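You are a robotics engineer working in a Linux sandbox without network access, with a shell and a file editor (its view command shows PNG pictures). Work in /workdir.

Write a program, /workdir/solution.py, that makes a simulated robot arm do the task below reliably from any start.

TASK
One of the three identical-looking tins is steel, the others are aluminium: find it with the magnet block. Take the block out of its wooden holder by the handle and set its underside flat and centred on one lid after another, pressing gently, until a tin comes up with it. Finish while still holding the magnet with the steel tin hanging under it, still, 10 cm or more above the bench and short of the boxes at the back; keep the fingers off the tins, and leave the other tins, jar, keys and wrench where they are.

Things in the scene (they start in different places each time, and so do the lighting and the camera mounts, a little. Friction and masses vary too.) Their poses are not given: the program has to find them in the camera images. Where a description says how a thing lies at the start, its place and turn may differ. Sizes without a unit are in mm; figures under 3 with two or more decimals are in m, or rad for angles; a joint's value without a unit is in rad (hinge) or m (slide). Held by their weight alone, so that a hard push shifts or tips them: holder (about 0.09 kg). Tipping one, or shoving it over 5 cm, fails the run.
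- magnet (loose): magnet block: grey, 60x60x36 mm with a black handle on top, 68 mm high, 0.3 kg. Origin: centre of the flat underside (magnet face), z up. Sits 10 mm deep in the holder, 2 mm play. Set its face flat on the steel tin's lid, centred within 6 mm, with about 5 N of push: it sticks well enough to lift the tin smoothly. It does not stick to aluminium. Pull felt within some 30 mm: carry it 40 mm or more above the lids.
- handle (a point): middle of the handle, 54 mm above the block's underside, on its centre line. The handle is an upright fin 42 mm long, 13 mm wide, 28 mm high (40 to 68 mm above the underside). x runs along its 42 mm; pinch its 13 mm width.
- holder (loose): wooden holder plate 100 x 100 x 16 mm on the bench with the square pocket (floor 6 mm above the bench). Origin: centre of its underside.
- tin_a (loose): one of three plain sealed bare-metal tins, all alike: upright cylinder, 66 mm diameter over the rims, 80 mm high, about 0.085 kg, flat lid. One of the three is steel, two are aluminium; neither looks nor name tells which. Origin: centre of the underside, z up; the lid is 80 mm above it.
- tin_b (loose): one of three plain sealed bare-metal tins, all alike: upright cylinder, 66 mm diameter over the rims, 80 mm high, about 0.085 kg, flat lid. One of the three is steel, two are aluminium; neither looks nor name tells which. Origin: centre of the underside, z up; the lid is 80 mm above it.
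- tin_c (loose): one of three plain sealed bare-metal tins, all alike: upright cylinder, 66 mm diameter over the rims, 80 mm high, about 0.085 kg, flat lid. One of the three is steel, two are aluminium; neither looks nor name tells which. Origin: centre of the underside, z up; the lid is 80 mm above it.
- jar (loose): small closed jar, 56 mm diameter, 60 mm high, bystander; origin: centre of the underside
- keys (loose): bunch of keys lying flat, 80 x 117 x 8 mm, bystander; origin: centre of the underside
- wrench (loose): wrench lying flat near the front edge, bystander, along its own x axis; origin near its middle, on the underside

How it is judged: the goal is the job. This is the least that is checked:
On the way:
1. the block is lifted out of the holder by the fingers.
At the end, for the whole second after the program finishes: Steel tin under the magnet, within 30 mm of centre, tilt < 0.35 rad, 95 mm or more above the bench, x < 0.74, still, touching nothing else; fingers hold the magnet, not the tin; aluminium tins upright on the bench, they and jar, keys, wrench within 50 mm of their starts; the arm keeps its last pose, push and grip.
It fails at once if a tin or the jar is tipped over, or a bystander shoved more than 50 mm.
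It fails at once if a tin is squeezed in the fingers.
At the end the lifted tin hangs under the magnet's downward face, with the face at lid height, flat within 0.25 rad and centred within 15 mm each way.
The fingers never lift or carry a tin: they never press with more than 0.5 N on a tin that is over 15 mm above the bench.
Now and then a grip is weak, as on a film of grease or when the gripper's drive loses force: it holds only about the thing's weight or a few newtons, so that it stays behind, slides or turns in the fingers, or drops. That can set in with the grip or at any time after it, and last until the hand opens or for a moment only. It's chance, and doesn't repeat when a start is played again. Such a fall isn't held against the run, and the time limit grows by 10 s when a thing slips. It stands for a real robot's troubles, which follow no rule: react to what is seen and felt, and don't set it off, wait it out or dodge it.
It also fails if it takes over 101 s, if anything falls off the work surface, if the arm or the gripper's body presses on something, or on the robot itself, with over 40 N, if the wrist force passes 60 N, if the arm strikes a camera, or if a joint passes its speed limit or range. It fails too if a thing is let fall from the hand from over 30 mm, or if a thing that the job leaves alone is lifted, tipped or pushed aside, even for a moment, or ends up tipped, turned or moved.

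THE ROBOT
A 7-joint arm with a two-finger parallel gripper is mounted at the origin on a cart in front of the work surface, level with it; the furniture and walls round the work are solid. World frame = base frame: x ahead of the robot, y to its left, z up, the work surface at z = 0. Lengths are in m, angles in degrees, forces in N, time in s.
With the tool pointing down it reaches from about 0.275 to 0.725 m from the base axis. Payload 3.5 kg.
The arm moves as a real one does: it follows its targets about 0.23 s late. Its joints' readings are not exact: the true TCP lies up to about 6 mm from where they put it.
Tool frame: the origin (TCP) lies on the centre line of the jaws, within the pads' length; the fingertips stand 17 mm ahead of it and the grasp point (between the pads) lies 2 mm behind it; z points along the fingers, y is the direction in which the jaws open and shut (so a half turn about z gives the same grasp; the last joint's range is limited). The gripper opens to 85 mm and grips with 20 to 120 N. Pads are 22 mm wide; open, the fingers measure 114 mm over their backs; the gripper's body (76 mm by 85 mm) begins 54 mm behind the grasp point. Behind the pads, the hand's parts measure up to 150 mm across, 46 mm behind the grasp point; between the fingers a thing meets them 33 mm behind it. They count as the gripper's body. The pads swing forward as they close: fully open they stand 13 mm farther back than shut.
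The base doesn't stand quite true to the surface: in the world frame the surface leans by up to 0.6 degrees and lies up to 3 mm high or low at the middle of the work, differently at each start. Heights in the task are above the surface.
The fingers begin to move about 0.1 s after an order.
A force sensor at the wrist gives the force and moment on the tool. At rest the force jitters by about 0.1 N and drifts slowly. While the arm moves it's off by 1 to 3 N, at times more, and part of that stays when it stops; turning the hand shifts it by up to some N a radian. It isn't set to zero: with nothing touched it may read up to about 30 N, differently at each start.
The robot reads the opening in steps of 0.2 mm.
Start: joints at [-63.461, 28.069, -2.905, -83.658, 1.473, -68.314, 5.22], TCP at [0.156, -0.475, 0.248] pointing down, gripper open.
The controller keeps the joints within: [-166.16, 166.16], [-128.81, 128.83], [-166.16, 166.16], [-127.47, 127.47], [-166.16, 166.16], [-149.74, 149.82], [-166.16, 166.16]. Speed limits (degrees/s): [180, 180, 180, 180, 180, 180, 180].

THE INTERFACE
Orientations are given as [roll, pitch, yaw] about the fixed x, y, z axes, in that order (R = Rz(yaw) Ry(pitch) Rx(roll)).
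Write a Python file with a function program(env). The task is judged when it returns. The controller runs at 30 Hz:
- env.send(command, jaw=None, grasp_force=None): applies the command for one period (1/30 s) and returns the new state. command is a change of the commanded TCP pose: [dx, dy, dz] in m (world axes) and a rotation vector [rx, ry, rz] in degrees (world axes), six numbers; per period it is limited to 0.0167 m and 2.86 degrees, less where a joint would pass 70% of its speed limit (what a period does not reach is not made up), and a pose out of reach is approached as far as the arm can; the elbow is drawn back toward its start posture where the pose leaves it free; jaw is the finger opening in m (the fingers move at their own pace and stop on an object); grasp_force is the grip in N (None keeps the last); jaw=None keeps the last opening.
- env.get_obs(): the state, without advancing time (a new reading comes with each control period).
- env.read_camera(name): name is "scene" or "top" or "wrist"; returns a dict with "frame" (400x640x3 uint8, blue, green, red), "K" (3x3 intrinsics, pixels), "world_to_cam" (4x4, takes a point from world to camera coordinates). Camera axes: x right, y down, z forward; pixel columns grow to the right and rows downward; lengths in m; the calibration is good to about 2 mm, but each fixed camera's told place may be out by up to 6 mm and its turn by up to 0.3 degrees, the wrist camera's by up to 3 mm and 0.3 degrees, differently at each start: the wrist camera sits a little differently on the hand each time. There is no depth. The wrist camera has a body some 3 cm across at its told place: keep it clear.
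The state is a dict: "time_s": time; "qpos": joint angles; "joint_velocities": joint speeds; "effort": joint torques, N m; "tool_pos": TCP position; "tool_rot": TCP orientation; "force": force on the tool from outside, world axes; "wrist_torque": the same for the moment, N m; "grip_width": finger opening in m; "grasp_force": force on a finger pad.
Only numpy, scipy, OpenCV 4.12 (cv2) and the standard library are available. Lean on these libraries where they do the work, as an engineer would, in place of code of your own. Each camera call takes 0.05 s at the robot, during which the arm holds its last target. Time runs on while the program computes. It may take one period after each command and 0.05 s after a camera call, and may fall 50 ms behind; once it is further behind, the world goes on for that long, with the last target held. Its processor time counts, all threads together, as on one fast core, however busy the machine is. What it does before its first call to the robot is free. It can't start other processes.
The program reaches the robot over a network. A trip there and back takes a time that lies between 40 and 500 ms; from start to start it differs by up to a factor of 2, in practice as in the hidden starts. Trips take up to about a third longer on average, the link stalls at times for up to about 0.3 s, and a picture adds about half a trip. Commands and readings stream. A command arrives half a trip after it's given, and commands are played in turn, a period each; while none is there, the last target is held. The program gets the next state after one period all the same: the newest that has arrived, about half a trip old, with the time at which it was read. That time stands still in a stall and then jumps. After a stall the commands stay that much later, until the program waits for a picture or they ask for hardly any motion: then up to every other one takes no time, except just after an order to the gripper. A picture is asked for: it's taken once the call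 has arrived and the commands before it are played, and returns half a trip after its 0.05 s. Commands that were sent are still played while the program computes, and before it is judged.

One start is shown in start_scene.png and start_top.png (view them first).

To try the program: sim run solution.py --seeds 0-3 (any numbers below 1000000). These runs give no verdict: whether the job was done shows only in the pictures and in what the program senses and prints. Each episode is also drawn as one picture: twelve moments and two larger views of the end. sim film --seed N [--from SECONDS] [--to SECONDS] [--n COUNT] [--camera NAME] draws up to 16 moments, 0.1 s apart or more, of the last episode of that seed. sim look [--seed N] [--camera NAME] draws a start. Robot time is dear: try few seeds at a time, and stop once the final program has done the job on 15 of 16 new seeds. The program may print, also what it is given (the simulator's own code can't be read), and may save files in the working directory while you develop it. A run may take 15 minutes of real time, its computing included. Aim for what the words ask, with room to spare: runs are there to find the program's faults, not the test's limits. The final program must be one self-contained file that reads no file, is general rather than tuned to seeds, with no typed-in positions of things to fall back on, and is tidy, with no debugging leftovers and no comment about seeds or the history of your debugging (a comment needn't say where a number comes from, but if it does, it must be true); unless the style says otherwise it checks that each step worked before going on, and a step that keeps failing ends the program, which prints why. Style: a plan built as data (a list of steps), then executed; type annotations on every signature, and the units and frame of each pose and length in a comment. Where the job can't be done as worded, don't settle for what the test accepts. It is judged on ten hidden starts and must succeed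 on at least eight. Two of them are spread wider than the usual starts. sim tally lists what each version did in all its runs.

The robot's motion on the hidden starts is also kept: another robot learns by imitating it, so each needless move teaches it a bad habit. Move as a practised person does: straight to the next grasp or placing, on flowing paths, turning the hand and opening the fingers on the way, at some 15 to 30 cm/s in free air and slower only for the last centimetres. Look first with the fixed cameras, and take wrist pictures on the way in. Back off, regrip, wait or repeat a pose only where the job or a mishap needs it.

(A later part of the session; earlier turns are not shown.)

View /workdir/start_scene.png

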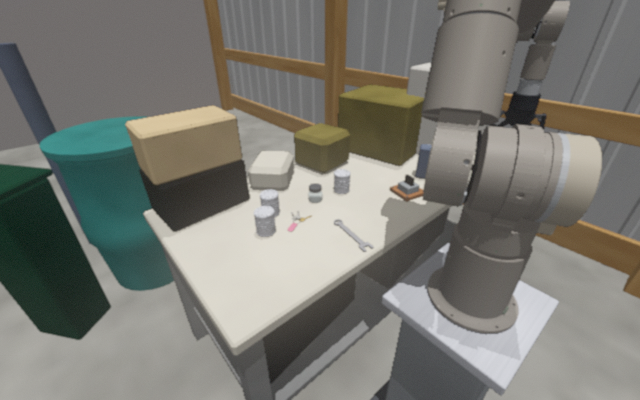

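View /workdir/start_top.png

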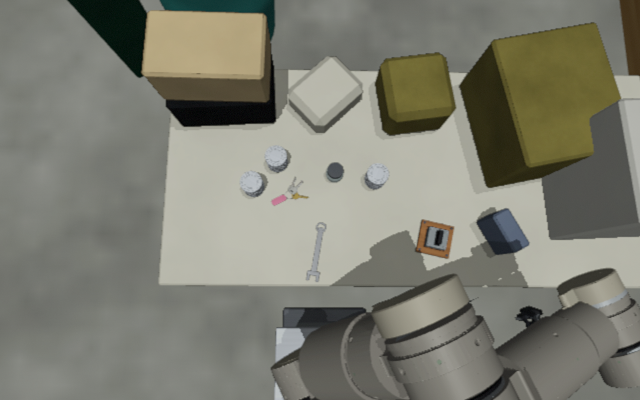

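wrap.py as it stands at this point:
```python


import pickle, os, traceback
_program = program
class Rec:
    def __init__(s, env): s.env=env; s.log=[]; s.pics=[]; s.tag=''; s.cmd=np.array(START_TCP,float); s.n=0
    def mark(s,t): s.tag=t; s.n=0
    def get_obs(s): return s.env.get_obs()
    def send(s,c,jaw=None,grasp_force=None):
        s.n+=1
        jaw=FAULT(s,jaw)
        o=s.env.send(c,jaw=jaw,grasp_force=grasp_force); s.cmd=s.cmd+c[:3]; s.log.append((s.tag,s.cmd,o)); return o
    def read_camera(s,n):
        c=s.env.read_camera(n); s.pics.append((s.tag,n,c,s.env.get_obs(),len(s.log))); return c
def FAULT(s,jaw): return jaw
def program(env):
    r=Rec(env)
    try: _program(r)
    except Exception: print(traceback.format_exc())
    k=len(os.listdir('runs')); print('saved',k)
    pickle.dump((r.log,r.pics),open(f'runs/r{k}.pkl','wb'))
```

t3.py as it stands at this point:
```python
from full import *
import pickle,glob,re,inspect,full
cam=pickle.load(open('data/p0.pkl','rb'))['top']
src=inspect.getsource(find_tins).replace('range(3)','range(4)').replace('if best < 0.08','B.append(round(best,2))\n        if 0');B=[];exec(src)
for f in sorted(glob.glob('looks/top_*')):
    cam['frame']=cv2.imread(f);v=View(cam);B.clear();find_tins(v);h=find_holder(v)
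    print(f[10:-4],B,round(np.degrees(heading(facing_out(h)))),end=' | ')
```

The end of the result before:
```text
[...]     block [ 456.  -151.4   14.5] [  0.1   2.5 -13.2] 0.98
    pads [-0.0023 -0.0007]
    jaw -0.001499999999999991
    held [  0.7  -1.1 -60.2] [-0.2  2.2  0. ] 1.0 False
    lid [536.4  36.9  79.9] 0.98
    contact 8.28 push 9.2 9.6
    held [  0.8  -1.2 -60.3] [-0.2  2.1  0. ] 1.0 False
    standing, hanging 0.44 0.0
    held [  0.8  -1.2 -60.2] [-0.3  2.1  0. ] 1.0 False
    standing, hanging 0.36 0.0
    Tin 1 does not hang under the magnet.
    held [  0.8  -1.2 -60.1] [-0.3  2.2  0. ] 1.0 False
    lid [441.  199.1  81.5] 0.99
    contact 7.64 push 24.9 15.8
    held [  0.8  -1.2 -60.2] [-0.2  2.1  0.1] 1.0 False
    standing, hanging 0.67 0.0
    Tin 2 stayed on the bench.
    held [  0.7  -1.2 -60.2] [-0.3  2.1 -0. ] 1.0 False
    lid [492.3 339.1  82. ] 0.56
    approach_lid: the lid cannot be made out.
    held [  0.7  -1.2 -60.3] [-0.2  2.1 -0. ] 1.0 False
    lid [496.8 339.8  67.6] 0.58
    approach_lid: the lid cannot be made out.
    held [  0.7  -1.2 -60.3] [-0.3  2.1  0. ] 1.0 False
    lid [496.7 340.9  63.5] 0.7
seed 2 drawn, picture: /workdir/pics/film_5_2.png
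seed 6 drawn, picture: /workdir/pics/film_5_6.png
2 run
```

```bash
cd /workdir; ls runs; cat > show.py <<'E'
import pickle,cv2,numpy as np,sys
I=[]
for k in sys.argv[1:]:
  log,pics=pickle.load(open(f'runs/r{k}.pkl','rb'))
  for j,(tag,n,c,o,i) in enumerate(pics):
    if j==1:continue
    f=c['frame'].copy();cv2.putText(f,f'{k}.{j} {tag} {o["time_s"]:.1f}',(5,20),0,.7,(0,0,255),2);I.append(f)
while len(I)%3:I.append(I[0]*0)
cv2.imwrite('m.png',np.vstack([np.hstack(I[i:i+3]) for i in range(0,len(I),3)]))
E
python3 show.py 0
```

View /workdir/m.png

View /workdir/pics/film_5_6.png

```text
r0.pkl
```

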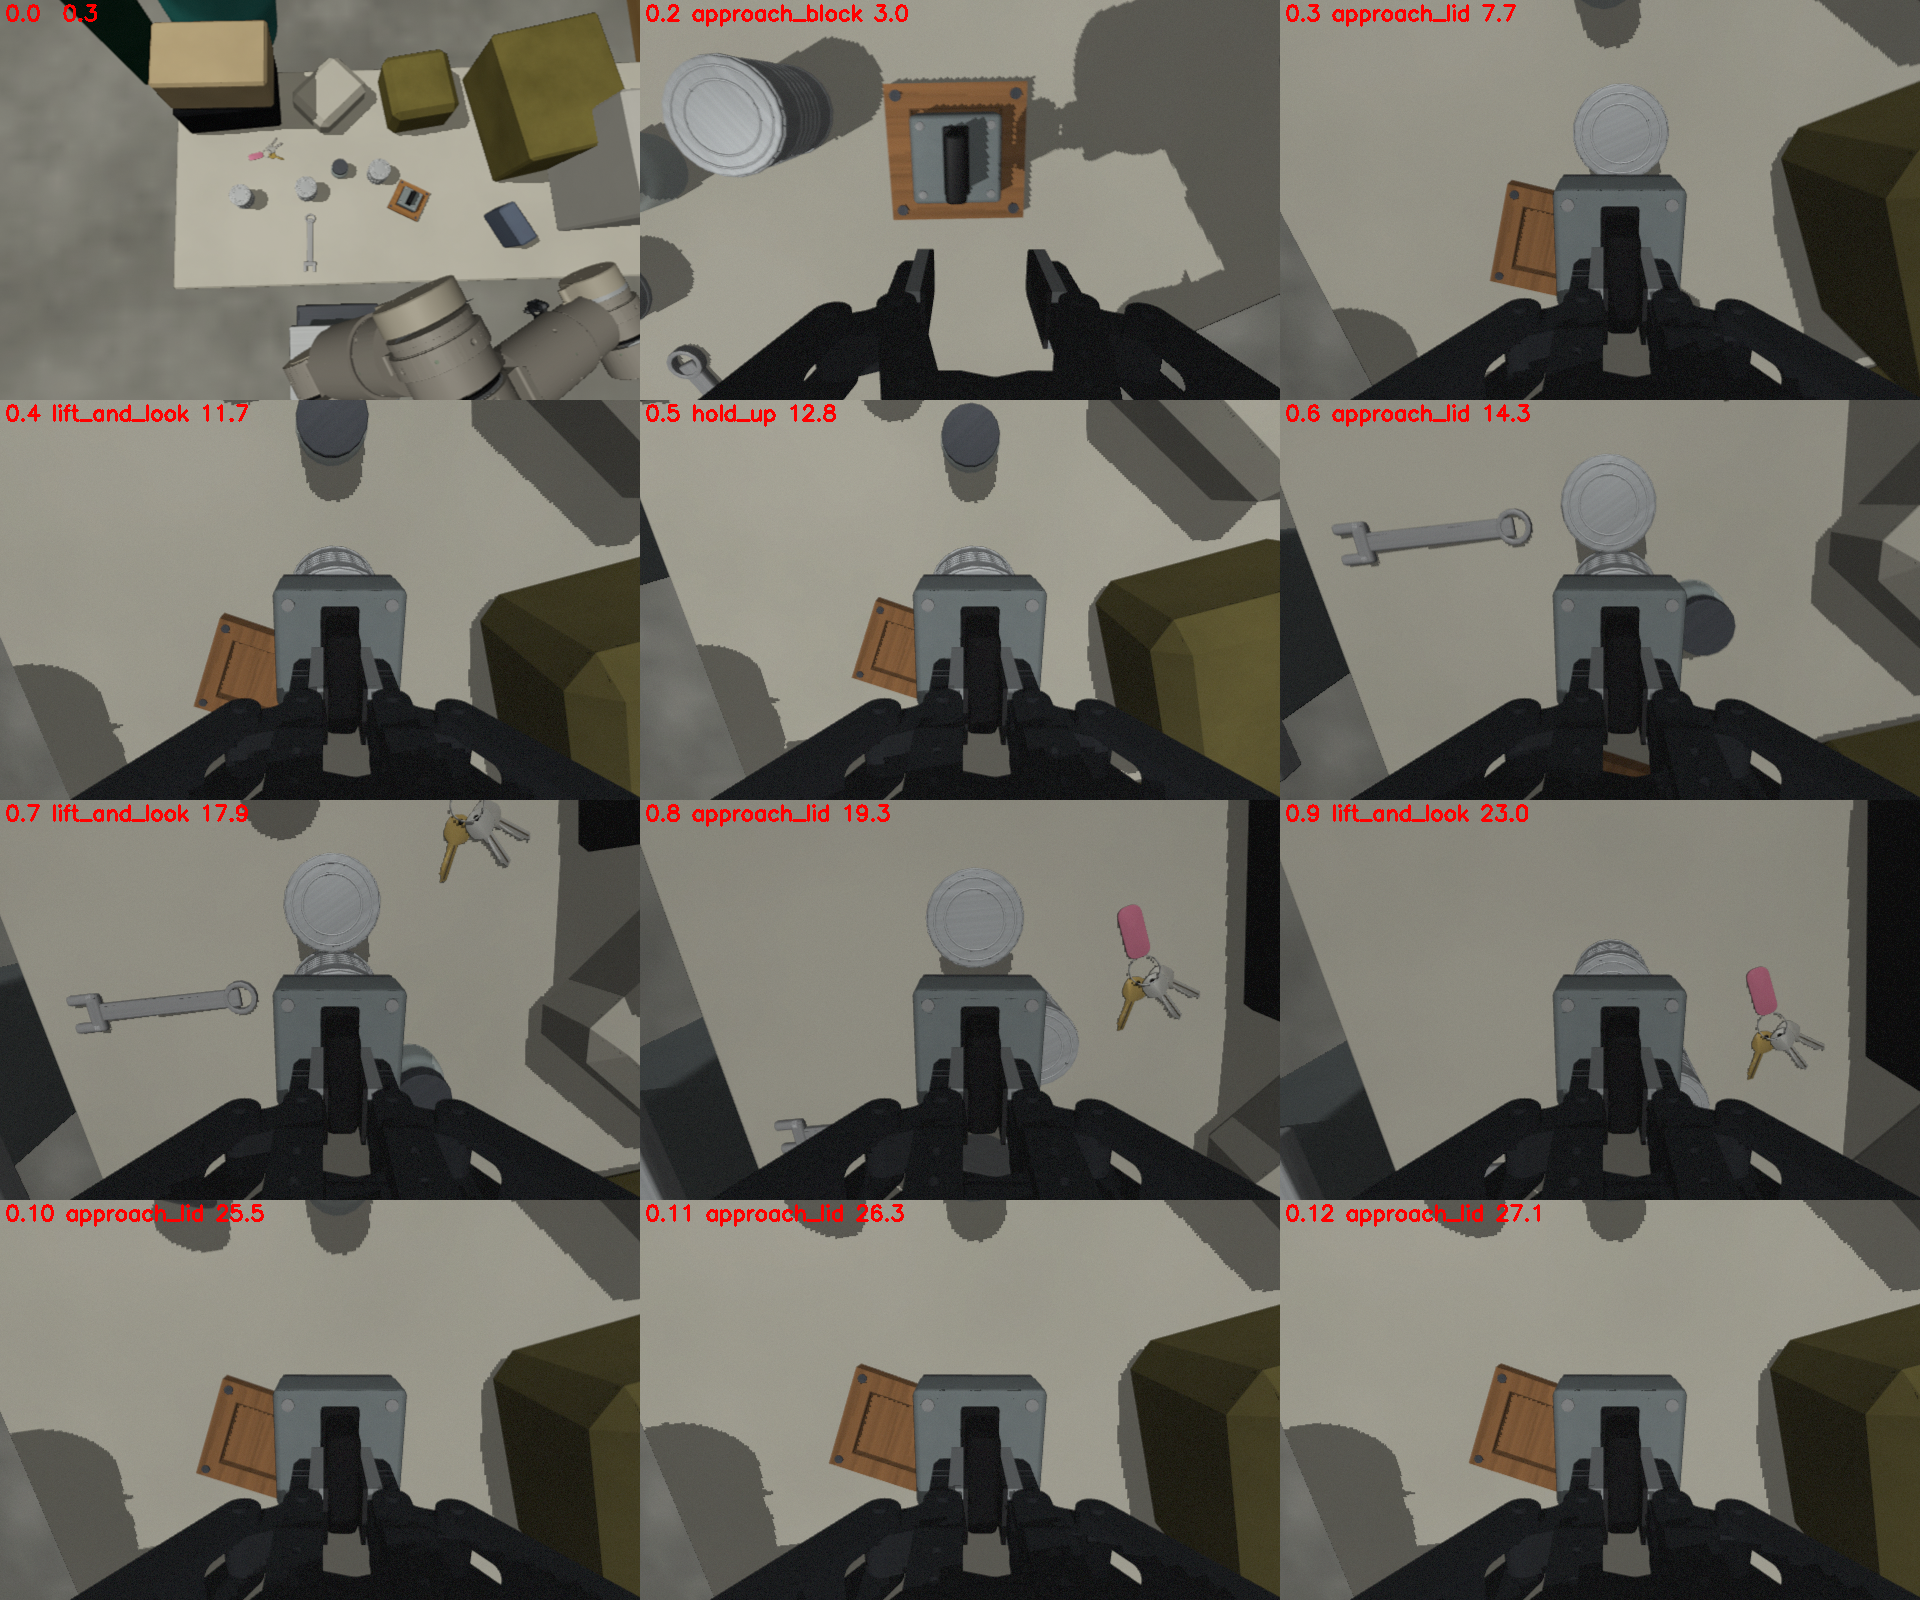

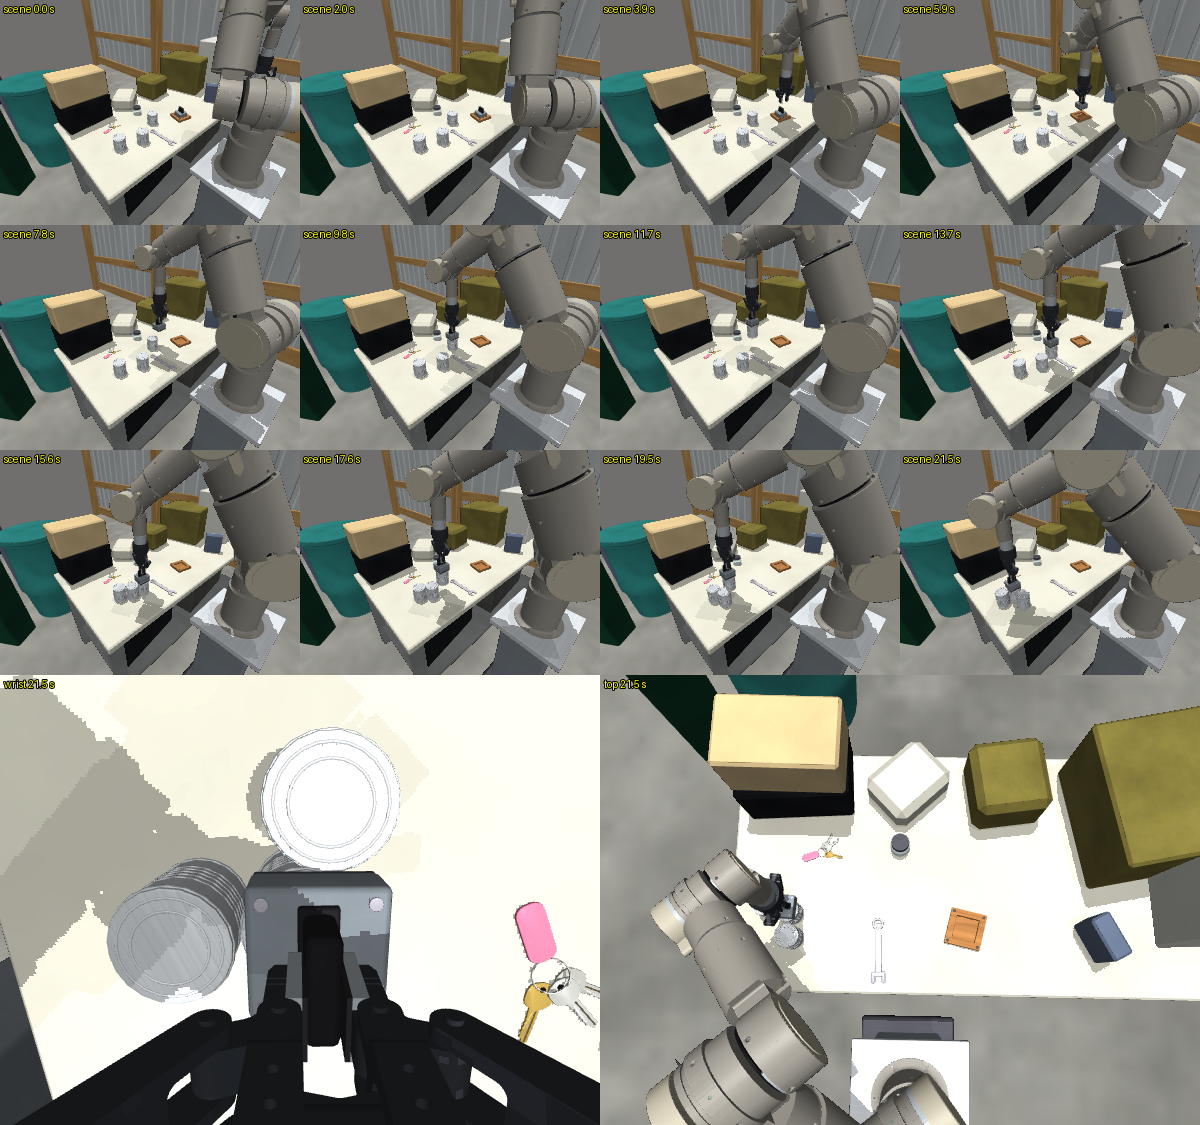

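```bash
cd /workdir; cat > t4.py <<'E'
from full import *
import pickle
np.set_printoptions(precision=2,suppress=True,linewidth=200)
log,pics=pickle.load(open('runs/r0.pkl','rb'))
for i,(tag,p,o) in enumerate(log):
    if o['time_s']<12.8 and (tag in('grasp_block','press_lid','lift_and_look') and i%2==0 or i%6==0): print(i,tag,round(o['time_s'],2),p*1000,(o['tool_pos']-p)*1000,o['tool_rot'],o['force'],round(o['grip_width']*1000,1),round(o['grasp_force'],1))
_,pe=pickle.load(open('data/e2.pkl','rb'));P={t:c for t,n,c,o,p in pe if n=='wrist'}
F=[pics[j][2]['frame'] for j in (4,5,6,9)]+[P[t]['frame'] for t in('on0','up0','over0')]+[pics[3][2]['frame'][-340:]]
F=[cv2.resize(f[120:200,275:400] if len(f)==400 else f[20:100,275:400],None,fx=7,fy=7,interpolation=cv2.INTER_CUBIC) for f in F]
cv2.imwrite('m.png',np.vstack([np.hstack(F[i:i+2]) for i in range(0,8,2)]))
E
python3 t4.py
```

View /workdir/m.png

```text
0 approach_block 0.65 [ 156. -475.  248.] [ 0.19  3.11 -1.94] [-179.94    0.39  -71.72] [ -0.67  -6.83 -26.01] 85.3 0.0
6 approach_block 0.86 [ 166.23 -467.29  245.02] [-10.04  -4.61   1.05] [-179.94    0.39  -71.72] [ -0.56  -6.77 -26.14] 85.3 0.0
12 approach_block 1.04 [ 205.   -438.06  233.73] [-48.81 -33.82  12.35] [-179.94    0.39  -71.72] [ -0.89  -6.91 -25.97] 67.4 0.0
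18 approach_block 1.25 [ 247.   -406.4   221.49] [-78.18 -58.43  22.56] [-179.99    0.04  -70.28] [ -1.74  -7.59 -26.12] 40.2 0.0
24 approach_block 1.44 [ 289.   -374.74  209.26] [-86.56 -65.26  25.45] [-179.97    0.06  -66.13] [ -0.92  -6.61 -26.62] 40.0 0.0
30 approach_block 1.66 [ 330.99 -343.08  197.03] [-84.26 -63.83  25.09] [-179.96    0.05  -60.62] [ -1.14  -6.84 -26.3 ] 40.0 0.0
36 approach_block 1.86 [ 372.99 -311.41  184.8 ] [-84.39 -64.28  26.33] [-179.95   -0.08  -55.41] [ -0.59  -6.64 -26.14] 40.0 0.0
42 approach_block 2.03 [ 414.99 -279.75  172.56] [-89.7  -68.48  28.38] [-179.95   -0.14  -50.84] [ -0.74  -5.94 -26.07] 40.0 0.0
48 approach_block 2.26 [ 456.99 -248.09  160.33] [-86.08 -63.62  25.88] [180.     0.07 -44.95] [ -0.95  -6.   -26.11] 40.0 0.0
54 approach_block 2.45 [ 496.71 -218.15  148.76] [-85.75 -63.44  25.71] [179.98   0.08 -39.93] [ -0.96  -6.1  -26.09] 40.0 0.0
60 approach_block 2.65 [ 509.57 -208.45  145.01] [-56.62 -41.66  17.1 ] [179.97   0.07 -34.69] [ -0.72  -5.55 -26.41] 40.0 0.0
62 grasp_block 3.13 [ 509.61 -208.42  145.  ] [-2.13 -1.69  0.85] [179.98   0.02 -28.12] [ -0.5   -5.67 -25.91] 40.0 0.0
64 grasp_block 3.19 [ 509.74 -208.53  144.71] [-1.56 -1.26  1.12] [179.98  -0.   -28.06] [ -0.6   -5.73 -25.86] 40.0 0.0
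66 grasp_block 3.25 [ 510.54 -209.24  142.88] [-1.93 -0.38  2.92] [179.98  -0.01 -28.02] [ -0.6   -5.93 -25.84] 40.0 0.0
68 grasp_block 3.31 [ 512.56 -211.02  138.27] [-3.65  1.56  7.46] [179.98  -0.01 -28.  ] [ -0.48  -6.03 -25.83] 40.0 0.0
70 grasp_block 3.39 [ 515.77 -213.87  130.89] [-6.56  4.65 14.72] [179.98  -0.01 -27.93] [ -0.55  -5.97 -25.78] 40.0 0.0
72 grasp_block 3.47 [ 519.41 -217.08  121.87] [-9.54  8.42 23.56] [179.98  -0.02 -27.81] [ -0.86  -5.85 -25.77] 40.0 0.0
74 grasp_block 3.53 [ 522.32 -219.66  112.26] [-11.74  11.35  32.69] [179.96  -0.02 -27.69] [ -0.16  -5.62 -25.63] 40.0 0.0
76 grasp_block 3.6 [ 523.98 -221.13  102.22] [-13.21  12.31  41.38] [179.95   0.05 -27.75] [ -0.94  -5.55 -25.27] 40.0 0.0
78 grasp_block 3.66 [ 524.54 -221.63   92.3 ] [-12.7   11.57  49.11] [179.95   0.   -27.85] [ -1.12  -5.74 -25.48] 40.0 0.0
80 grasp_block 3.73 [ 524.61 -221.69   83.63] [-10.39   9.86  53.27] [179.98  -0.05 -27.96] [ -1.2   -6.02 -24.93] 40.0 0.0
82 grasp_block 3.79 [ 524.61 -221.69   76.88] [-7.4   8.49 53.12] [-179.96   -0.02  -28.07] [ -0.88  -5.46 -25.26] 40.0 0.0
84 grasp_block 3.83 [ 524.61 -221.69   71.89] [-5.52  7.6  52.88] [-179.9     0.01  -28.14] [ -0.76  -5.28 -25.12] 40.0 0.0
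86 grasp_block 3.9 [ 524.61 -221.69   68.44] [-3.27  5.5  47.16] [-179.89    0.07  -28.28] [ -0.58  -5.42 -25.43] 40.0 0.0
88 grasp_block 4.0 [ 524.61 -221.69   66.48] [-1.53  2.61 34.91] [-179.95    0.12  -28.45] [ -0.03  -5.15 -26.09] 40.0 0.0
90 grasp_block 4.06 [ 524.61 -221.69   65.79] [-0.85  1.32 27.93] [-179.94    0.11  -28.55] [  0.17  -5.58 -26.99] 40.0 0.0
92 grasp_block 4.13 [ 524.61 -221.69   65.71] [ 0.15 -0.45 19.94] [-179.96    0.    -28.65] [ -0.83  -6.29 -26.13] 40.0 0.0
94 grasp_block 4.18 [ 524.61 -221.69   65.71] [ 0.48 -0.83 15.34] [-179.99   -0.04  -28.63] [ -1.38  -5.67 -25.83] 40.0 0.0
96 grasp_block 4.26 [ 524.61 -221.69   65.71] [ 0.34 -0.78  9.52] [179.96  -0.01 -28.55] [ -0.01  -5.7  -26.26] 40.0 0.0
98 grasp_block 4.32 [ 524.61 -221.69   65.71] [ 0.22 -0.73  6.34] [179.93   0.   -28.51] [ -0.49  -5.64 -26.14] 40.0 0.0
100 grasp_block 4.38 [ 524.61 -221.69   65.71] [ 0.32 -0.46  3.96] [179.96  -0.01 -28.52] [ -0.58  -5.68 -26.05] 40.0 0.0
102 grasp_block 4.46 [ 524.61 -221.69   65.71] [ 0.34 -0.27  2.43] [179.97  -0.02 -28.52] [ -0.56  -5.48 -25.91] 37.5 0.0
104 grasp_block 4.53 [ 524.61 -221.69   65.71] [ 0.09 -0.1   1.58] [179.97   0.   -28.52] [ -0.64  -5.55 -25.87] 27.9 0.0
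106 grasp_block 4.59 [ 524.61 -221.69   65.71] [-0.29  0.1   0.96] [179.97   0.04 -28.53] [ -0.53  -5.57 -25.8 ] 17.9 0.0
108 grasp_block 4.65 [ 524.61 -221.69   65.71] [-0.16 -0.01  1.13] [179.97   0.01 -28.52] [ -0.14  -5.47 -26.86] 11.6 69.0
114 approach_lid 4.73 [ 524.61 -221.69   67.76] [-0.12 -0.15 -1.06] [179.97  -0.01 -28.52] [ -0.57  -4.96 -21.92] 11.6 69.9
120 approach_lid 5.06 [ 524.61 -221.69   84.37] [  0.04  -0.24 -17.71] [179.97  -0.04 -28.52] [ -2.41  -5.02 -17.01] 11.6 70.6
126 approach_lid 5.27 [ 524.61 -221.69  130.85] [  0.13  -0.2  -64.13] [179.98  -0.06 -28.52] [ -1.42  -5.77 -22.27] 11.6 69.9
132 approach_lid 5.46 [ 525.49 -221.12  179.98] [  -2.61    0.61 -110.23] [179.98   0.36 -28.53] [ -1.11  -5.61 -30.42] 11.6 68.9
138 approach_lid 5.66 [ 532.98 -216.28  192.54] [ -8.88  -5.17 -94.18] [179.96   0.18 -28.56] [ -0.69  -5.78 -30.26] 11.6 68.9
144 approach_lid 5.86 [ 542.63 -210.05  193.17] [-17.76 -12.35 -46.85] [179.87  -0.01 -28.35] [ -1.1   -6.9  -28.58] 11.6 68.9
150 approach_lid 6.07 [ 552.27 -203.81  193.79] [-22.87 -15.56  -9.88] [-179.97   -0.24  -23.34] [ -1.45  -5.74 -27.24] 11.6 68.9
156 approach_lid 6.27 [ 561.92 -197.57  194.42] [-25.68 -15.92  -2.29] [-179.96   -0.06  -12.01] [ -0.9   -6.38 -28.84] 11.6 68.9
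162 approach_lid 6.47 [ 571.57 -191.33  195.04] [-26.39 -16.08  -1.09] [-179.96    0.      1.28] [ -0.87  -4.53 -28.77] 11.6 68.9
168 approach_lid 6.66 [ 581.21 -185.1   195.67] [-26.65 -16.57   0.43] [179.96  -0.09  14.37] [ -1.86  -5.52 -29.52] 11.6 68.9
174 approach_lid 6.85 [ 590.86 -178.86  196.29] [-27.02 -16.96   0.91] [179.9   -0.09  27.54] [ -1.25  -4.73 -28.59] 11.6 68.9
180 approach_lid 7.04 [ 599.61 -173.2   196.86] [-26.61 -16.71   0.86] [179.89  -0.05  40.71] [ -1.98  -4.14 -28.96] 11.6 68.9
186 approach_lid 7.25 [ 601.74 -171.82  197.  ] [-18.77 -11.66   1.32] [179.88  -0.01  55.04] [ -2.66  -4.96 -28.53] 11.6 68.9
188 press_lid 7.86 [ 601.76 -171.77  196.98] [-0.08  0.23  1.79] [179.89  -0.04  80.78] [ -3.19  -4.91 -28.77] 11.6 68.9
190 press_lid 7.94 [ 602.02 -170.88  196.57] [-0.36 -0.9   1.58] [179.95  -0.01  81.09] [ -3.03  -5.09 -28.96] 11.6 68.9
192 press_lid 8.02 [ 602.95 -167.7   195.13] [-1.29 -4.23  2.65] [179.98  -0.    81.22] [ -2.99  -5.14 -28.76] 11.6 68.9
194 press_lid 8.08 [ 604.76 -161.5   192.3 ] [ -3.01 -10.41   5.31] [179.99  -0.    81.3 ] [ -2.99  -4.7  -28.67] 11.6 68.9
196 press_lid 8.14 [ 607.24 -153.03  188.42] [ -5.4  -19.07   9.15] [179.99   0.04  81.36] [ -2.99  -4.74 -28.67] 11.6 68.9
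198 press_lid 8.21 [ 609.8  -144.28  183.78] [ -7.86 -28.3   13.82] [179.98   0.14  81.4 ] [ -2.92  -5.35 -28.77] 11.6 68.9
200 press_lid 8.28 [ 611.82 -137.38  177.82] [ -9.92 -34.56  19.44] [-179.98    0.13   81.36] [ -3.1   -5.42 -28.65] 11.6 68.9
202 press_lid 8.34 [ 612.99 -133.4   170.05] [-10.95 -36.7   26.29] [-179.92    0.11   81.38] [ -3.45  -5.47 -28.52] 11.6 68.9
204 press_lid 8.41 [ 613.4  -131.99  161.52] [ -9.96 -34.5   33.14] [-179.97    0.1    81.34] [ -2.73  -5.89 -28.44] 11.6 68.9
206 press_lid 8.48 [ 613.45 -131.81  153.97] [ -7.6  -27.69  37.62] [179.99   0.06  81.37] [ -2.6   -5.88 -28.63] 11.6 68.9
208 press_lid 8.54 [ 613.45 -131.81  148.47] [ -5.09 -20.92  40.12] [179.92   0.01  81.44] [ -2.53  -4.79 -28.82] 11.6 68.9
210 press_lid 8.62 [ 613.45 -131.81  145.07] [ -1.75 -12.54  38.62] [179.8   -0.03  81.54] [ -2.68  -4.77 -28.73] 11.6 68.9
212 press_lid 8.67 [ 613.45 -131.81  143.36] [-0.54 -7.98 35.71] [179.81  -0.05  81.6 ] [ -2.12  -3.91 -28.36] 11.6 68.9
214 press_lid 8.74 [ 613.45 -131.81  142.83] [-0.12 -3.55 27.95] [179.94  -0.05  81.62] [ -2.12  -4.16 -29.3 ] 11.6 68.9
216 press_lid 8.79 [ 613.45 -131.81  142.79] [-0.14 -2.14 22.35] [-179.99   -0.03   81.58] [ -2.61  -4.72 -28.42] 11.6 68.9
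218 press_lid 8.88 [ 613.45 -131.81  142.64] [-0.36 -1.24 13.94] [-179.91   -0.01   81.5 ] [ -2.75  -4.94 -29.3 ] 11.6 68.9
220 press_lid 8.95 [ 613.45 -131.81  142.5 ] [-0.33 -0.94  8.47] [-179.9   -0.    81.4] [ -3.22  -4.74 -28.62] 11.6 69.0
222 press_lid 9.01 [ 613.45 -131.81  142.35] [-0.19 -0.79  5.67] [-179.92    0.     81.37] [ -3.32  -4.77 -28.07] 11.6 69.0
224 press_lid 9.08 [ 613.45 -131.81  142.21] [-0.07 -0.59  3.51] [-179.95    0.     81.38] [ -2.64  -4.89 -28.19] 11.6 69.0
226 press_lid 9.12 [ 613.45 -131.81  142.06] [-0.27 -0.43  2.75] [-179.93    0.01   81.39] [ -2.55  -5.24 -28.58] 11.6 68.9
228 press_lid 9.17 [ 613.45 -131.81  141.91] [-0.63 -0.22  2.06] [-179.89    0.01   81.41] [ -2.68  -5.38 -29.15] 11.6 68.9
230 press_lid 9.28 [ 613.45 -131.81  141.77] [-0.96  0.2   0.88] [-179.84    0.     81.44] [ -2.9   -5.02 -30.02] 11.6 68.9
232 press_lid 9.34 [ 613.45 -131.81  141.62] [-0.44  0.12  1.09] [-179.92    0.     81.44] [ -2.74  -4.83 -29.56] 11.6 68.9
234 press_lid 9.39 [ 613.45 -131.81  141.48] [-0.13  0.04  1.28] [-179.96    0.01   81.44] [ -2.76  -4.97 -29.51] 11.6 68.9
236 press_lid 9.47 [ 613.45 -131.81  141.33] [0.03 0.03 1.29] [-179.98    0.     81.44] [ -3.01  -4.85 -29.47] 11.6 68.9
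238 press_lid 9.55 [ 613.45 -131.81  141.19] [0.07 0.08 1.18] [-179.98    0.     81.44] [ -3.04  -4.9  -29.68] 11.6 68.8
240 press_lid 9.59 [ 613.45 -131.81  141.04] [0.08 0.11 1.2 ] [-179.98    0.     81.44] [ -3.13  -5.03 -29.64] 11.6 68.8
242 press_lid 9.62 [ 613.45 -131.81  140.9 ] [0.1  0.12 1.28] [-179.98   -0.     81.45] [ -3.07  -4.94 -29.69] 11.6 68.8
244 press_lid 9.7 [ 613.45 -131.81  140.75] [0.17 0.11 1.25] [-179.99    0.     81.45] [ -2.89  -5.   -29.45] 11.6 68.8
246 press_lid 9.78 [ 613.45 -131.81  140.61] [0.27 0.05 1.37] [180.     0.    81.45] [ -3.06  -4.89 -28.5 ] 11.6 68.9
248 press_lid 9.88 [ 613.45 -131.81  141.4 ] [ 0.33 -0.    0.54] [179.99   0.01  81.44] [ -3.67  -4.62 -26.28] 11.6 69.1
250 press_lid 9.95 [ 613.45 -131.81  141.4 ] [ 0.38 -0.05  0.52] [179.98   0.02  81.45] [ -3.94  -4.57 -25.24] 11.6 69.3
252 press_lid 10.0 [ 613.45 -131.81  141.4 ] [ 0.4  -0.05  0.52] [179.97   0.02  81.45] [ -4.12  -4.65 -24.29] 11.6 69.4
254 press_lid 10.03 [ 613.45 -131.81  141.4 ] [ 0.4  -0.06  0.51] [179.97   0.02  81.45] [ -4.34  -4.61 -23.35] 11.6 69.5
256 press_lid 10.14 [ 613.45 -131.81  141.4 ] [ 0.47 -0.16  0.48] [179.95   0.02  81.44] [ -4.74  -4.37 -20.85] 11.6 70.0
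258 press_lid 10.18 [ 613.45 -131.81  141.4 ] [ 0.5  -0.19  0.46] [179.95   0.02  81.44] [ -5.1   -4.52 -19.48] 11.6 70.2
260 press_lid 10.28 [ 613.45 -131.81  141.4 ] [ 0.61 -0.19  0.46] [179.93   0.02  81.44] [ -4.83  -4.5  -20.42] 11.6 70.2
262 press_lid 10.34 [ 613.45 -131.81  141.4 ] [ 0.71 -0.17  0.47] [179.92   0.02  81.44] [ -4.68  -4.77 -21.7 ] 11.6 70.1
264 lift_and_look 10.39 [ 613.45 -131.81  141.4 ] [ 0.76 -0.16  0.47] [179.91   0.01  81.44] [ -4.58  -4.73 -22.03] 11.6 70.1
266 lift_and_look 10.47 [ 613.45 -131.81  141.55] [ 0.82 -0.16  0.32] [179.9    0.01  81.44] [ -4.74  -4.94 -21.65] 11.6 70.1
268 lift_and_look 10.53 [ 613.45 -131.81  142.5 ] [ 0.85 -0.15 -0.63] [179.9    0.01  81.44] [ -4.6   -4.95 -21.79] 11.6 70.1
270 lift_and_look 10.61 [ 613.45 -131.81  145.24] [ 0.77 -0.11 -3.38] [179.91   0.01  81.44] [ -4.03  -5.21 -21.86] 11.6 70.0
272 lift_and_look 10.68 [ 613.45 -131.81  150.65] [ 0.74 -0.09 -8.8 ] [179.92   0.01  81.44] [ -3.71  -5.17 -21.79] 11.6 70.0
274 lift_and_look 10.75 [ 613.45 -131.81  158.72] [  0.68  -0.07 -16.89] [179.93   0.01  81.44] [ -3.6   -5.23 -21.87] 11.6 70.0
276 lift_and_look 10.79 [ 613.45 -131.81  168.55] [  0.66  -0.07 -26.72] [179.94   0.01  81.44] [ -3.59  -5.36 -21.65] 11.6 70.0
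278 lift_and_look 10.88 [ 613.45 -131.81  179.11] [  0.58  -0.03 -37.28] [179.95   0.    81.44] [ -3.24  -5.6  -22.6 ] 11.6 69.8
280 lift_and_look 10.94 [ 613.45 -131.81  189.73] [  0.36   0.11 -47.84] [179.99  -0.01  81.42] [ -2.38  -5.81 -26.33] 11.6 69.5
282 lift_and_look 10.99 [ 613.45 -131.81  199.42] [ -0.22   0.5  -57.39] [-179.9    -0.04   81.44] [ -2.4   -5.22 -29.65] 11.6 68.8
284 lift_and_look 11.07 [ 613.45 -131.81  206.55] [ -1.33   1.06 -63.12] [-179.64   -0.07   81.47] [ -2.72  -4.76 -30.47] 11.6 68.8
286 lift_and_look 11.15 [ 613.45 -131.81  210.26] [ -1.62   0.93 -61.77] [-179.56   -0.06   81.47] [ -3.34  -4.44 -31.42] 11.6 68.7
288 lift_and_look 11.22 [ 613.45 -131.81  211.33] [ -0.89   0.45 -54.45] [-179.7    -0.02   81.45] [ -2.88  -4.59 -29.92] 11.6 68.7
290 lift_and_look 11.27 [ 613.45 -131.81  211.4 ] [ -0.34  -0.08 -47.02] [-179.83    0.02   81.42] [ -2.76  -4.48 -30.28] 11.6 68.7
294 hold_up 11.87 [ 613.45 -131.81  212.47] [-0.03  0.06 -2.16] [-179.93   -0.01   81.44] [ -2.57  -4.87 -29.73] 11.6 68.7
300 hold_up 12.07 [ 613.42 -131.8   232.79] [  0.25   0.31 -21.55] [-179.97   -0.02   81.47] [ -2.68  -5.12 -29.82] 11.6 68.7
306 hold_up 12.22 [ 613.4  -131.8   262.74] [  0.13   1.11 -50.01] [-179.89   -0.07   81.53] [ -2.39  -5.   -30.74] 11.6 68.7
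312 hold_up 12.46 [ 613.4  -131.8   271.83] [ -0.08  -0.37 -37.45] [-179.96    0.05   81.43] [ -2.75  -5.9  -29.9 ] 11.6 68.7
```

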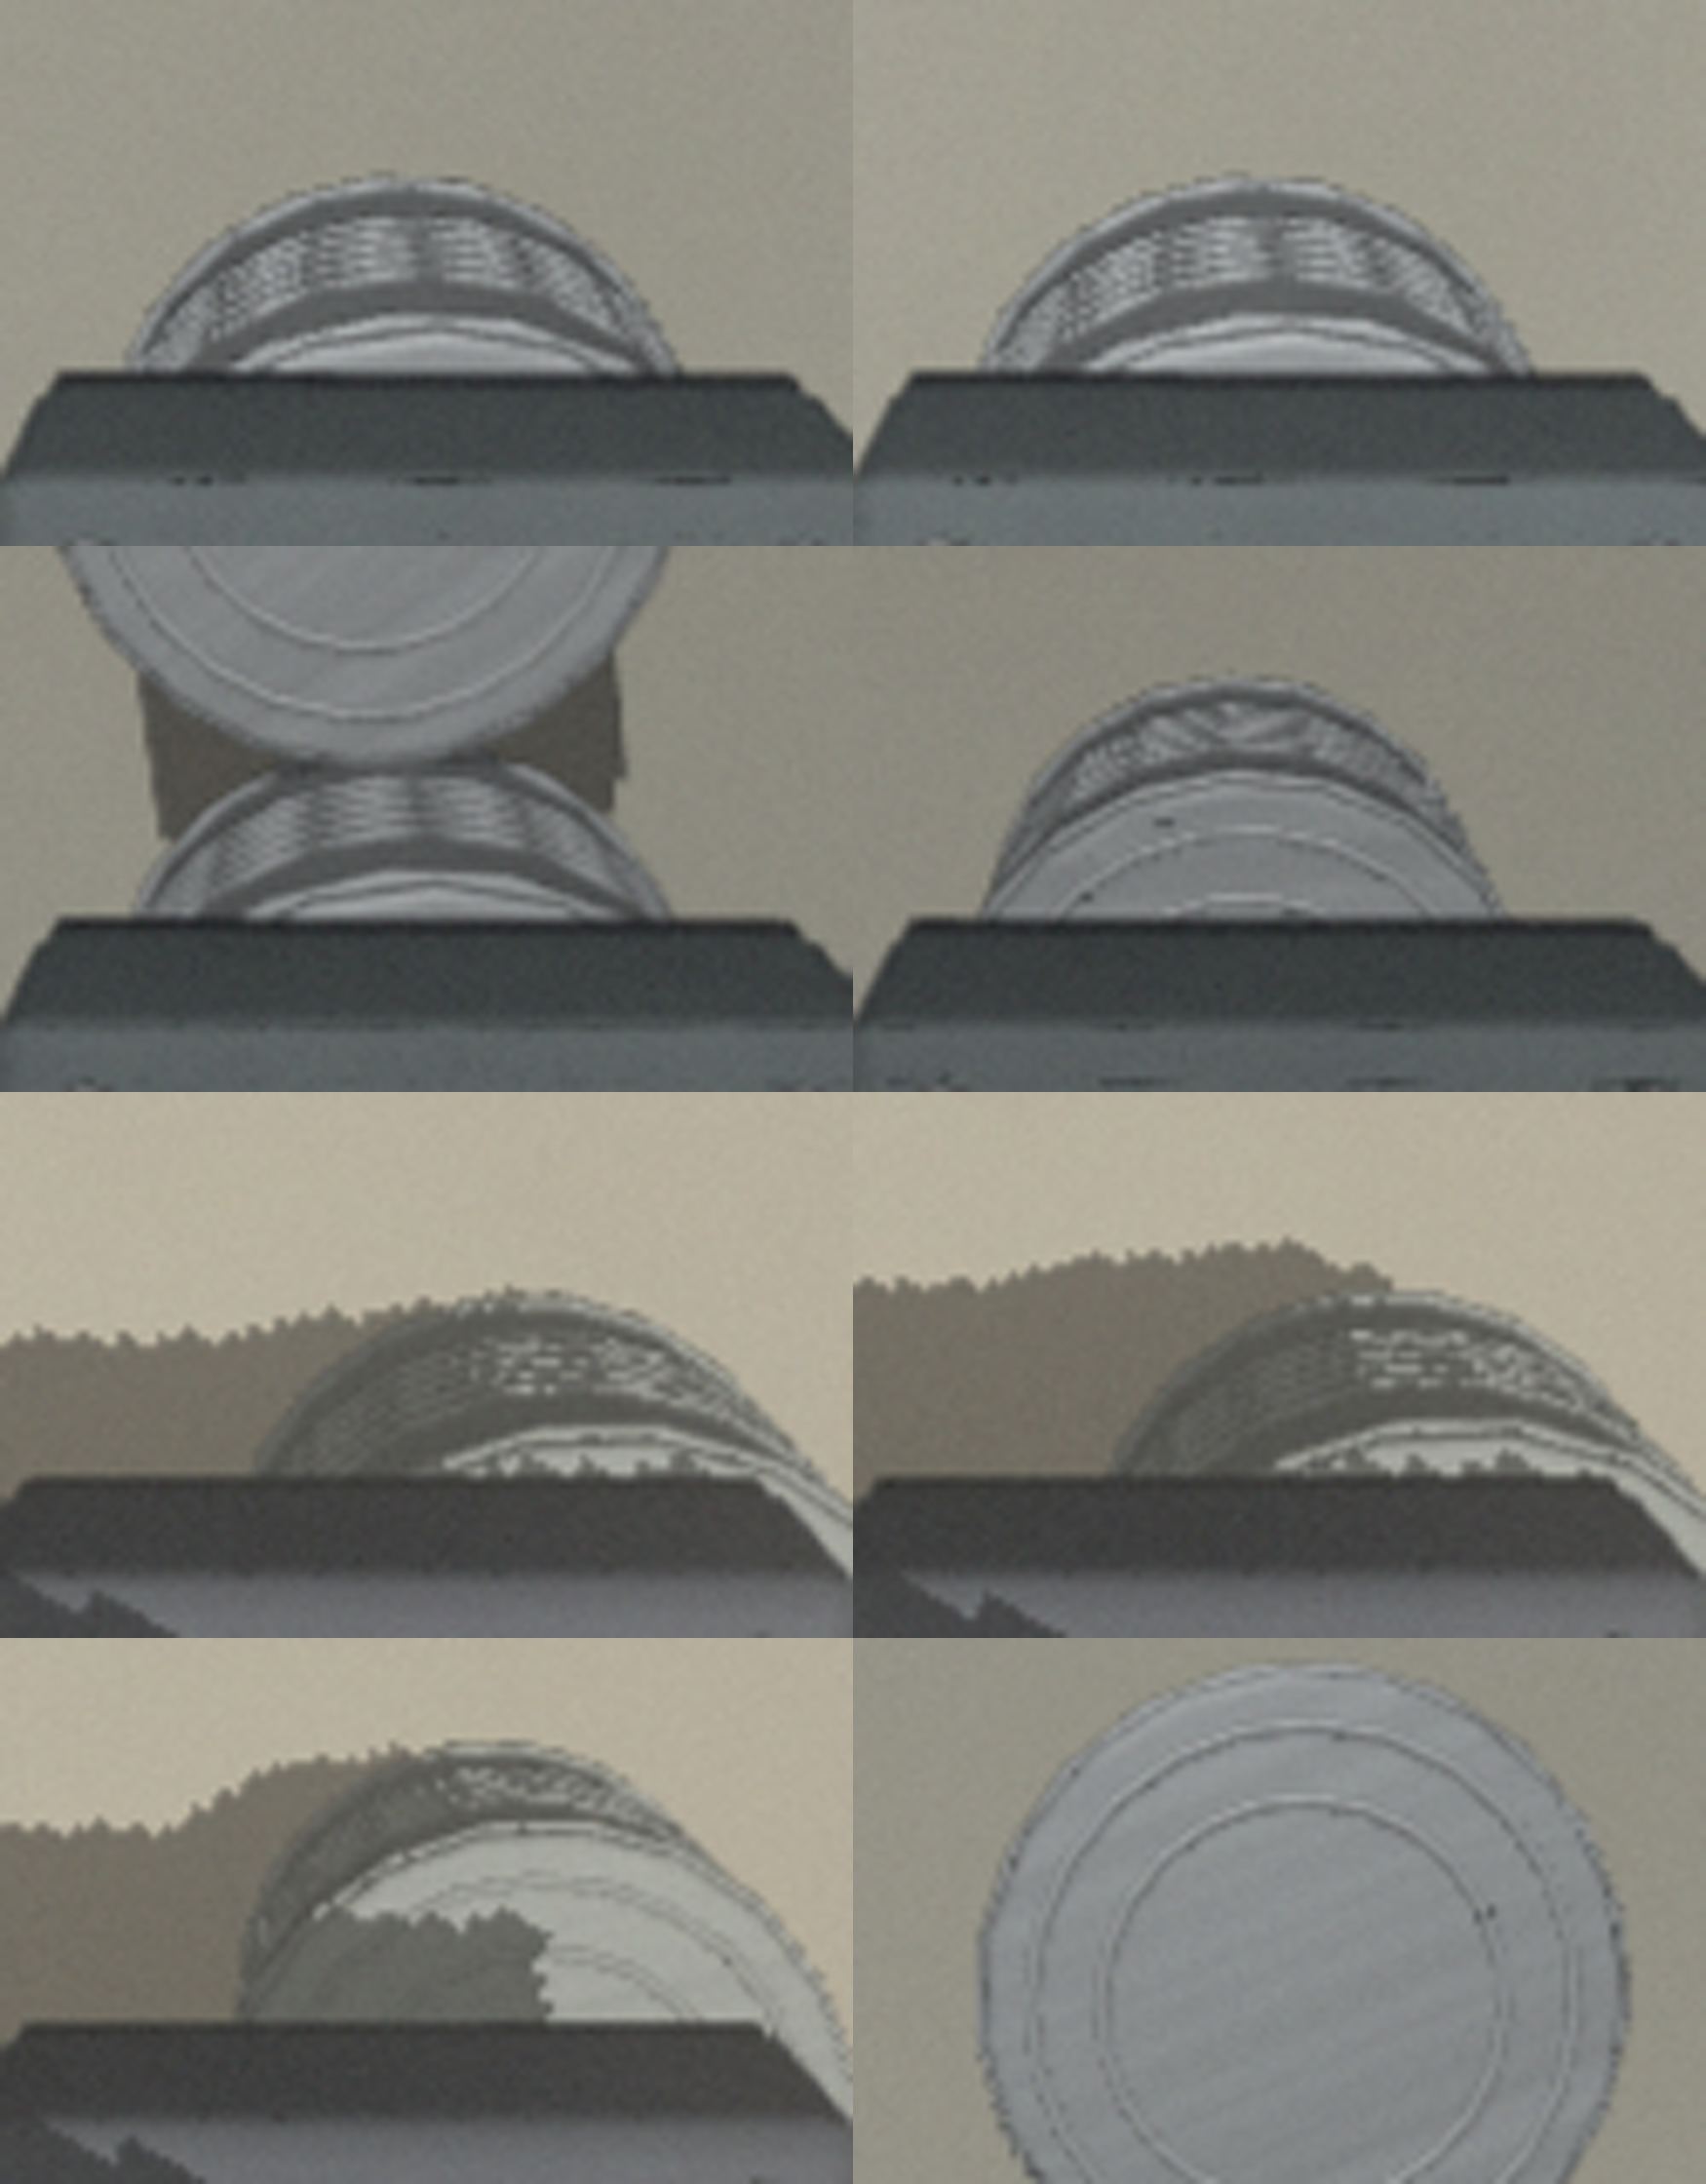

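```bash
cd /workdir; cat > t3.py <<'E'
from full import *
import pickle,glob,re,inspect,full
cam=pickle.load(open('data/p0.pkl','rb'))['top']
src=inspect.getsource(find_tins).replace('range(3)','range(5)').replace('if best < 0.08','B.append((best,rim[row,column],disc[row,column],darker[row,column],mean(light,0,.02)[row,column],mean(glint,0,.013)[row,column]))\n        if 0');B=[];exec(src)
T=[];F=[]
for f in sorted(glob.glob('looks/top_*')):
    cam['frame']=cv2.imread(f);v=View(cam);B.clear();L=find_tins(v)
    for k,(b,l) in enumerate(zip(B,L)):
        sc=v.sweep(l,lid_outline,grid((.004,.002),(.004,.002),FIXED,FIXED,FIXED,FIXED),1)[1]
        (T if k<3 else F).append([int(f[10:-4]),*l[:2,3],*b,sc])
np.set_printoptions(precision=2,suppress=True,linewidth=200)
T=np.array(T);F=np.array(F);print(T[np.argsort(T[:,3])[:14]]);print(T.min(0),T.max(0));print(F[np.argsort(-F[:,3])[:24]])
E
python3 t3.py
```

```text
[[24.    0.49 -0.5   0.17  0.1   0.29  0.   -0.45  0.04  0.48]
 [33.    0.57  0.18  0.2   0.14  0.24  0.    0.01  0.04  0.43]
 [32.    0.65  0.26  0.2   0.2   0.    0.   -0.01  0.04  0.29]
 [15.    0.52  0.06  0.23  0.21  0.06  0.   -0.    0.    0.4 ]
 [33.    0.45  0.37  0.24  0.2   0.16  0.    0.01  0.02  0.51]
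 [ 4.    0.56  0.4   0.24  0.17  0.29  0.   -0.01  0.04  0.4 ]
 [ 6.    0.5   0.33  0.26  0.24  0.07  0.   -0.    0.03  0.32]
 [ 6.    0.55  0.06  0.26  0.24  0.09  0.   -0.    0.01  0.33]
 [24.    0.44 -0.09  0.27  0.26  0.05  0.   -0.01 -0.    0.41]
 [33.    0.61 -0.08  0.28  0.22  0.24  0.    0.01  0.06  0.34]
 [28.    0.54  0.46  0.28  0.15  0.5   0.    0.04  0.02  0.56]
 [32.    0.51  0.29  0.29  0.28  0.04  0.   -0.01  0.03  0.39]
 [15.    0.61  0.05  0.31  0.27  0.16  0.   -0.    0.    0.41]
 [15.    0.56  0.3   0.31  0.29  0.1   0.   -0.    0.03  0.37]]
[ 0.    0.39 -0.5   0.17  0.1   0.    0.   -0.45 -0.    0.29] [47.    0.71  0.46  0.61  0.39  0.94  0.    0.24  0.09  0.87]
[[18.    0.78  0.42  0.23  0.27  0.63  1.   -1.87  0.56  0.38]
 [36.    0.48 -0.5   0.22  0.14  0.33  0.   -0.44  0.01  0.48]
 [35.    0.58 -0.31  0.2   0.14  0.59  0.16 -0.54  0.02  0.65]
 [20.    0.45 -0.16  0.2   0.07  0.63  0.   -0.53  0.07  0.59]
 [17.    0.58 -0.36  0.2   0.06  0.65  0.   -0.58  0.09  0.61]
 [46.    0.28 -0.41  0.2   0.14  0.22  0.   -0.37  0.    0.18]
 [40.    0.46 -0.5   0.18  0.11  0.31  0.   -0.54  0.04  0.22]
 [25.    0.52 -0.23  0.18  0.02  0.7   0.   -0.37  0.14  0.58]
 [15.    0.48 -0.5   0.18  0.06  0.48  0.   -0.41  0.    0.47]
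 [ 8.    0.28 -0.21  0.17  0.12  0.23  0.02 -0.42  0.04  0.32]
 [13.    0.44 -0.3   0.17  0.08  0.67  0.03 -0.55  0.1   0.61]
 [43.    0.28 -0.38  0.17  0.04  0.5   0.   -0.33  0.    0.18]
 [14.    0.78  0.22  0.16  0.21  0.62  1.   -1.75  0.6   0.44]
 [24.    0.62  0.26  0.16  0.16  0.02  0.   -0.01  0.03  0.29]
 [28.    0.78  0.47  0.16  0.19  0.68  1.   -2.    0.69  0.4 ]
 [17.    0.5  -0.5   0.16  0.08  0.31  0.   -0.45  0.04  0.5 ]
 [26.    0.59 -0.31  0.16  0.11  0.59  0.12 -0.61  0.12  0.66]
 [43.    0.28 -0.25  0.15  0.05  0.4   0.   -0.43  0.05  0.25]
 [ 5.    0.78 -0.2   0.15  0.15 -0.    0.   -1.23  0.12  0.24]
 [13.    0.51 -0.5   0.15  0.07  0.31  0.   -0.45  0.01  0.46]
 [46.    0.5  -0.5   0.14  0.04  0.44  0.   -0.48  0.03  0.38]
 [42.    0.62 -0.2   0.14  0.02  0.66  0.   -0.54  0.15  0.62]
 [34.    0.47 -0.23  0.14  0.08  0.62  0.24 -0.55  0.1   0.62]
 [25.    0.48 -0.46  0.14  0.05  0.36  0.   -0.28  0.01  0.37]]
```

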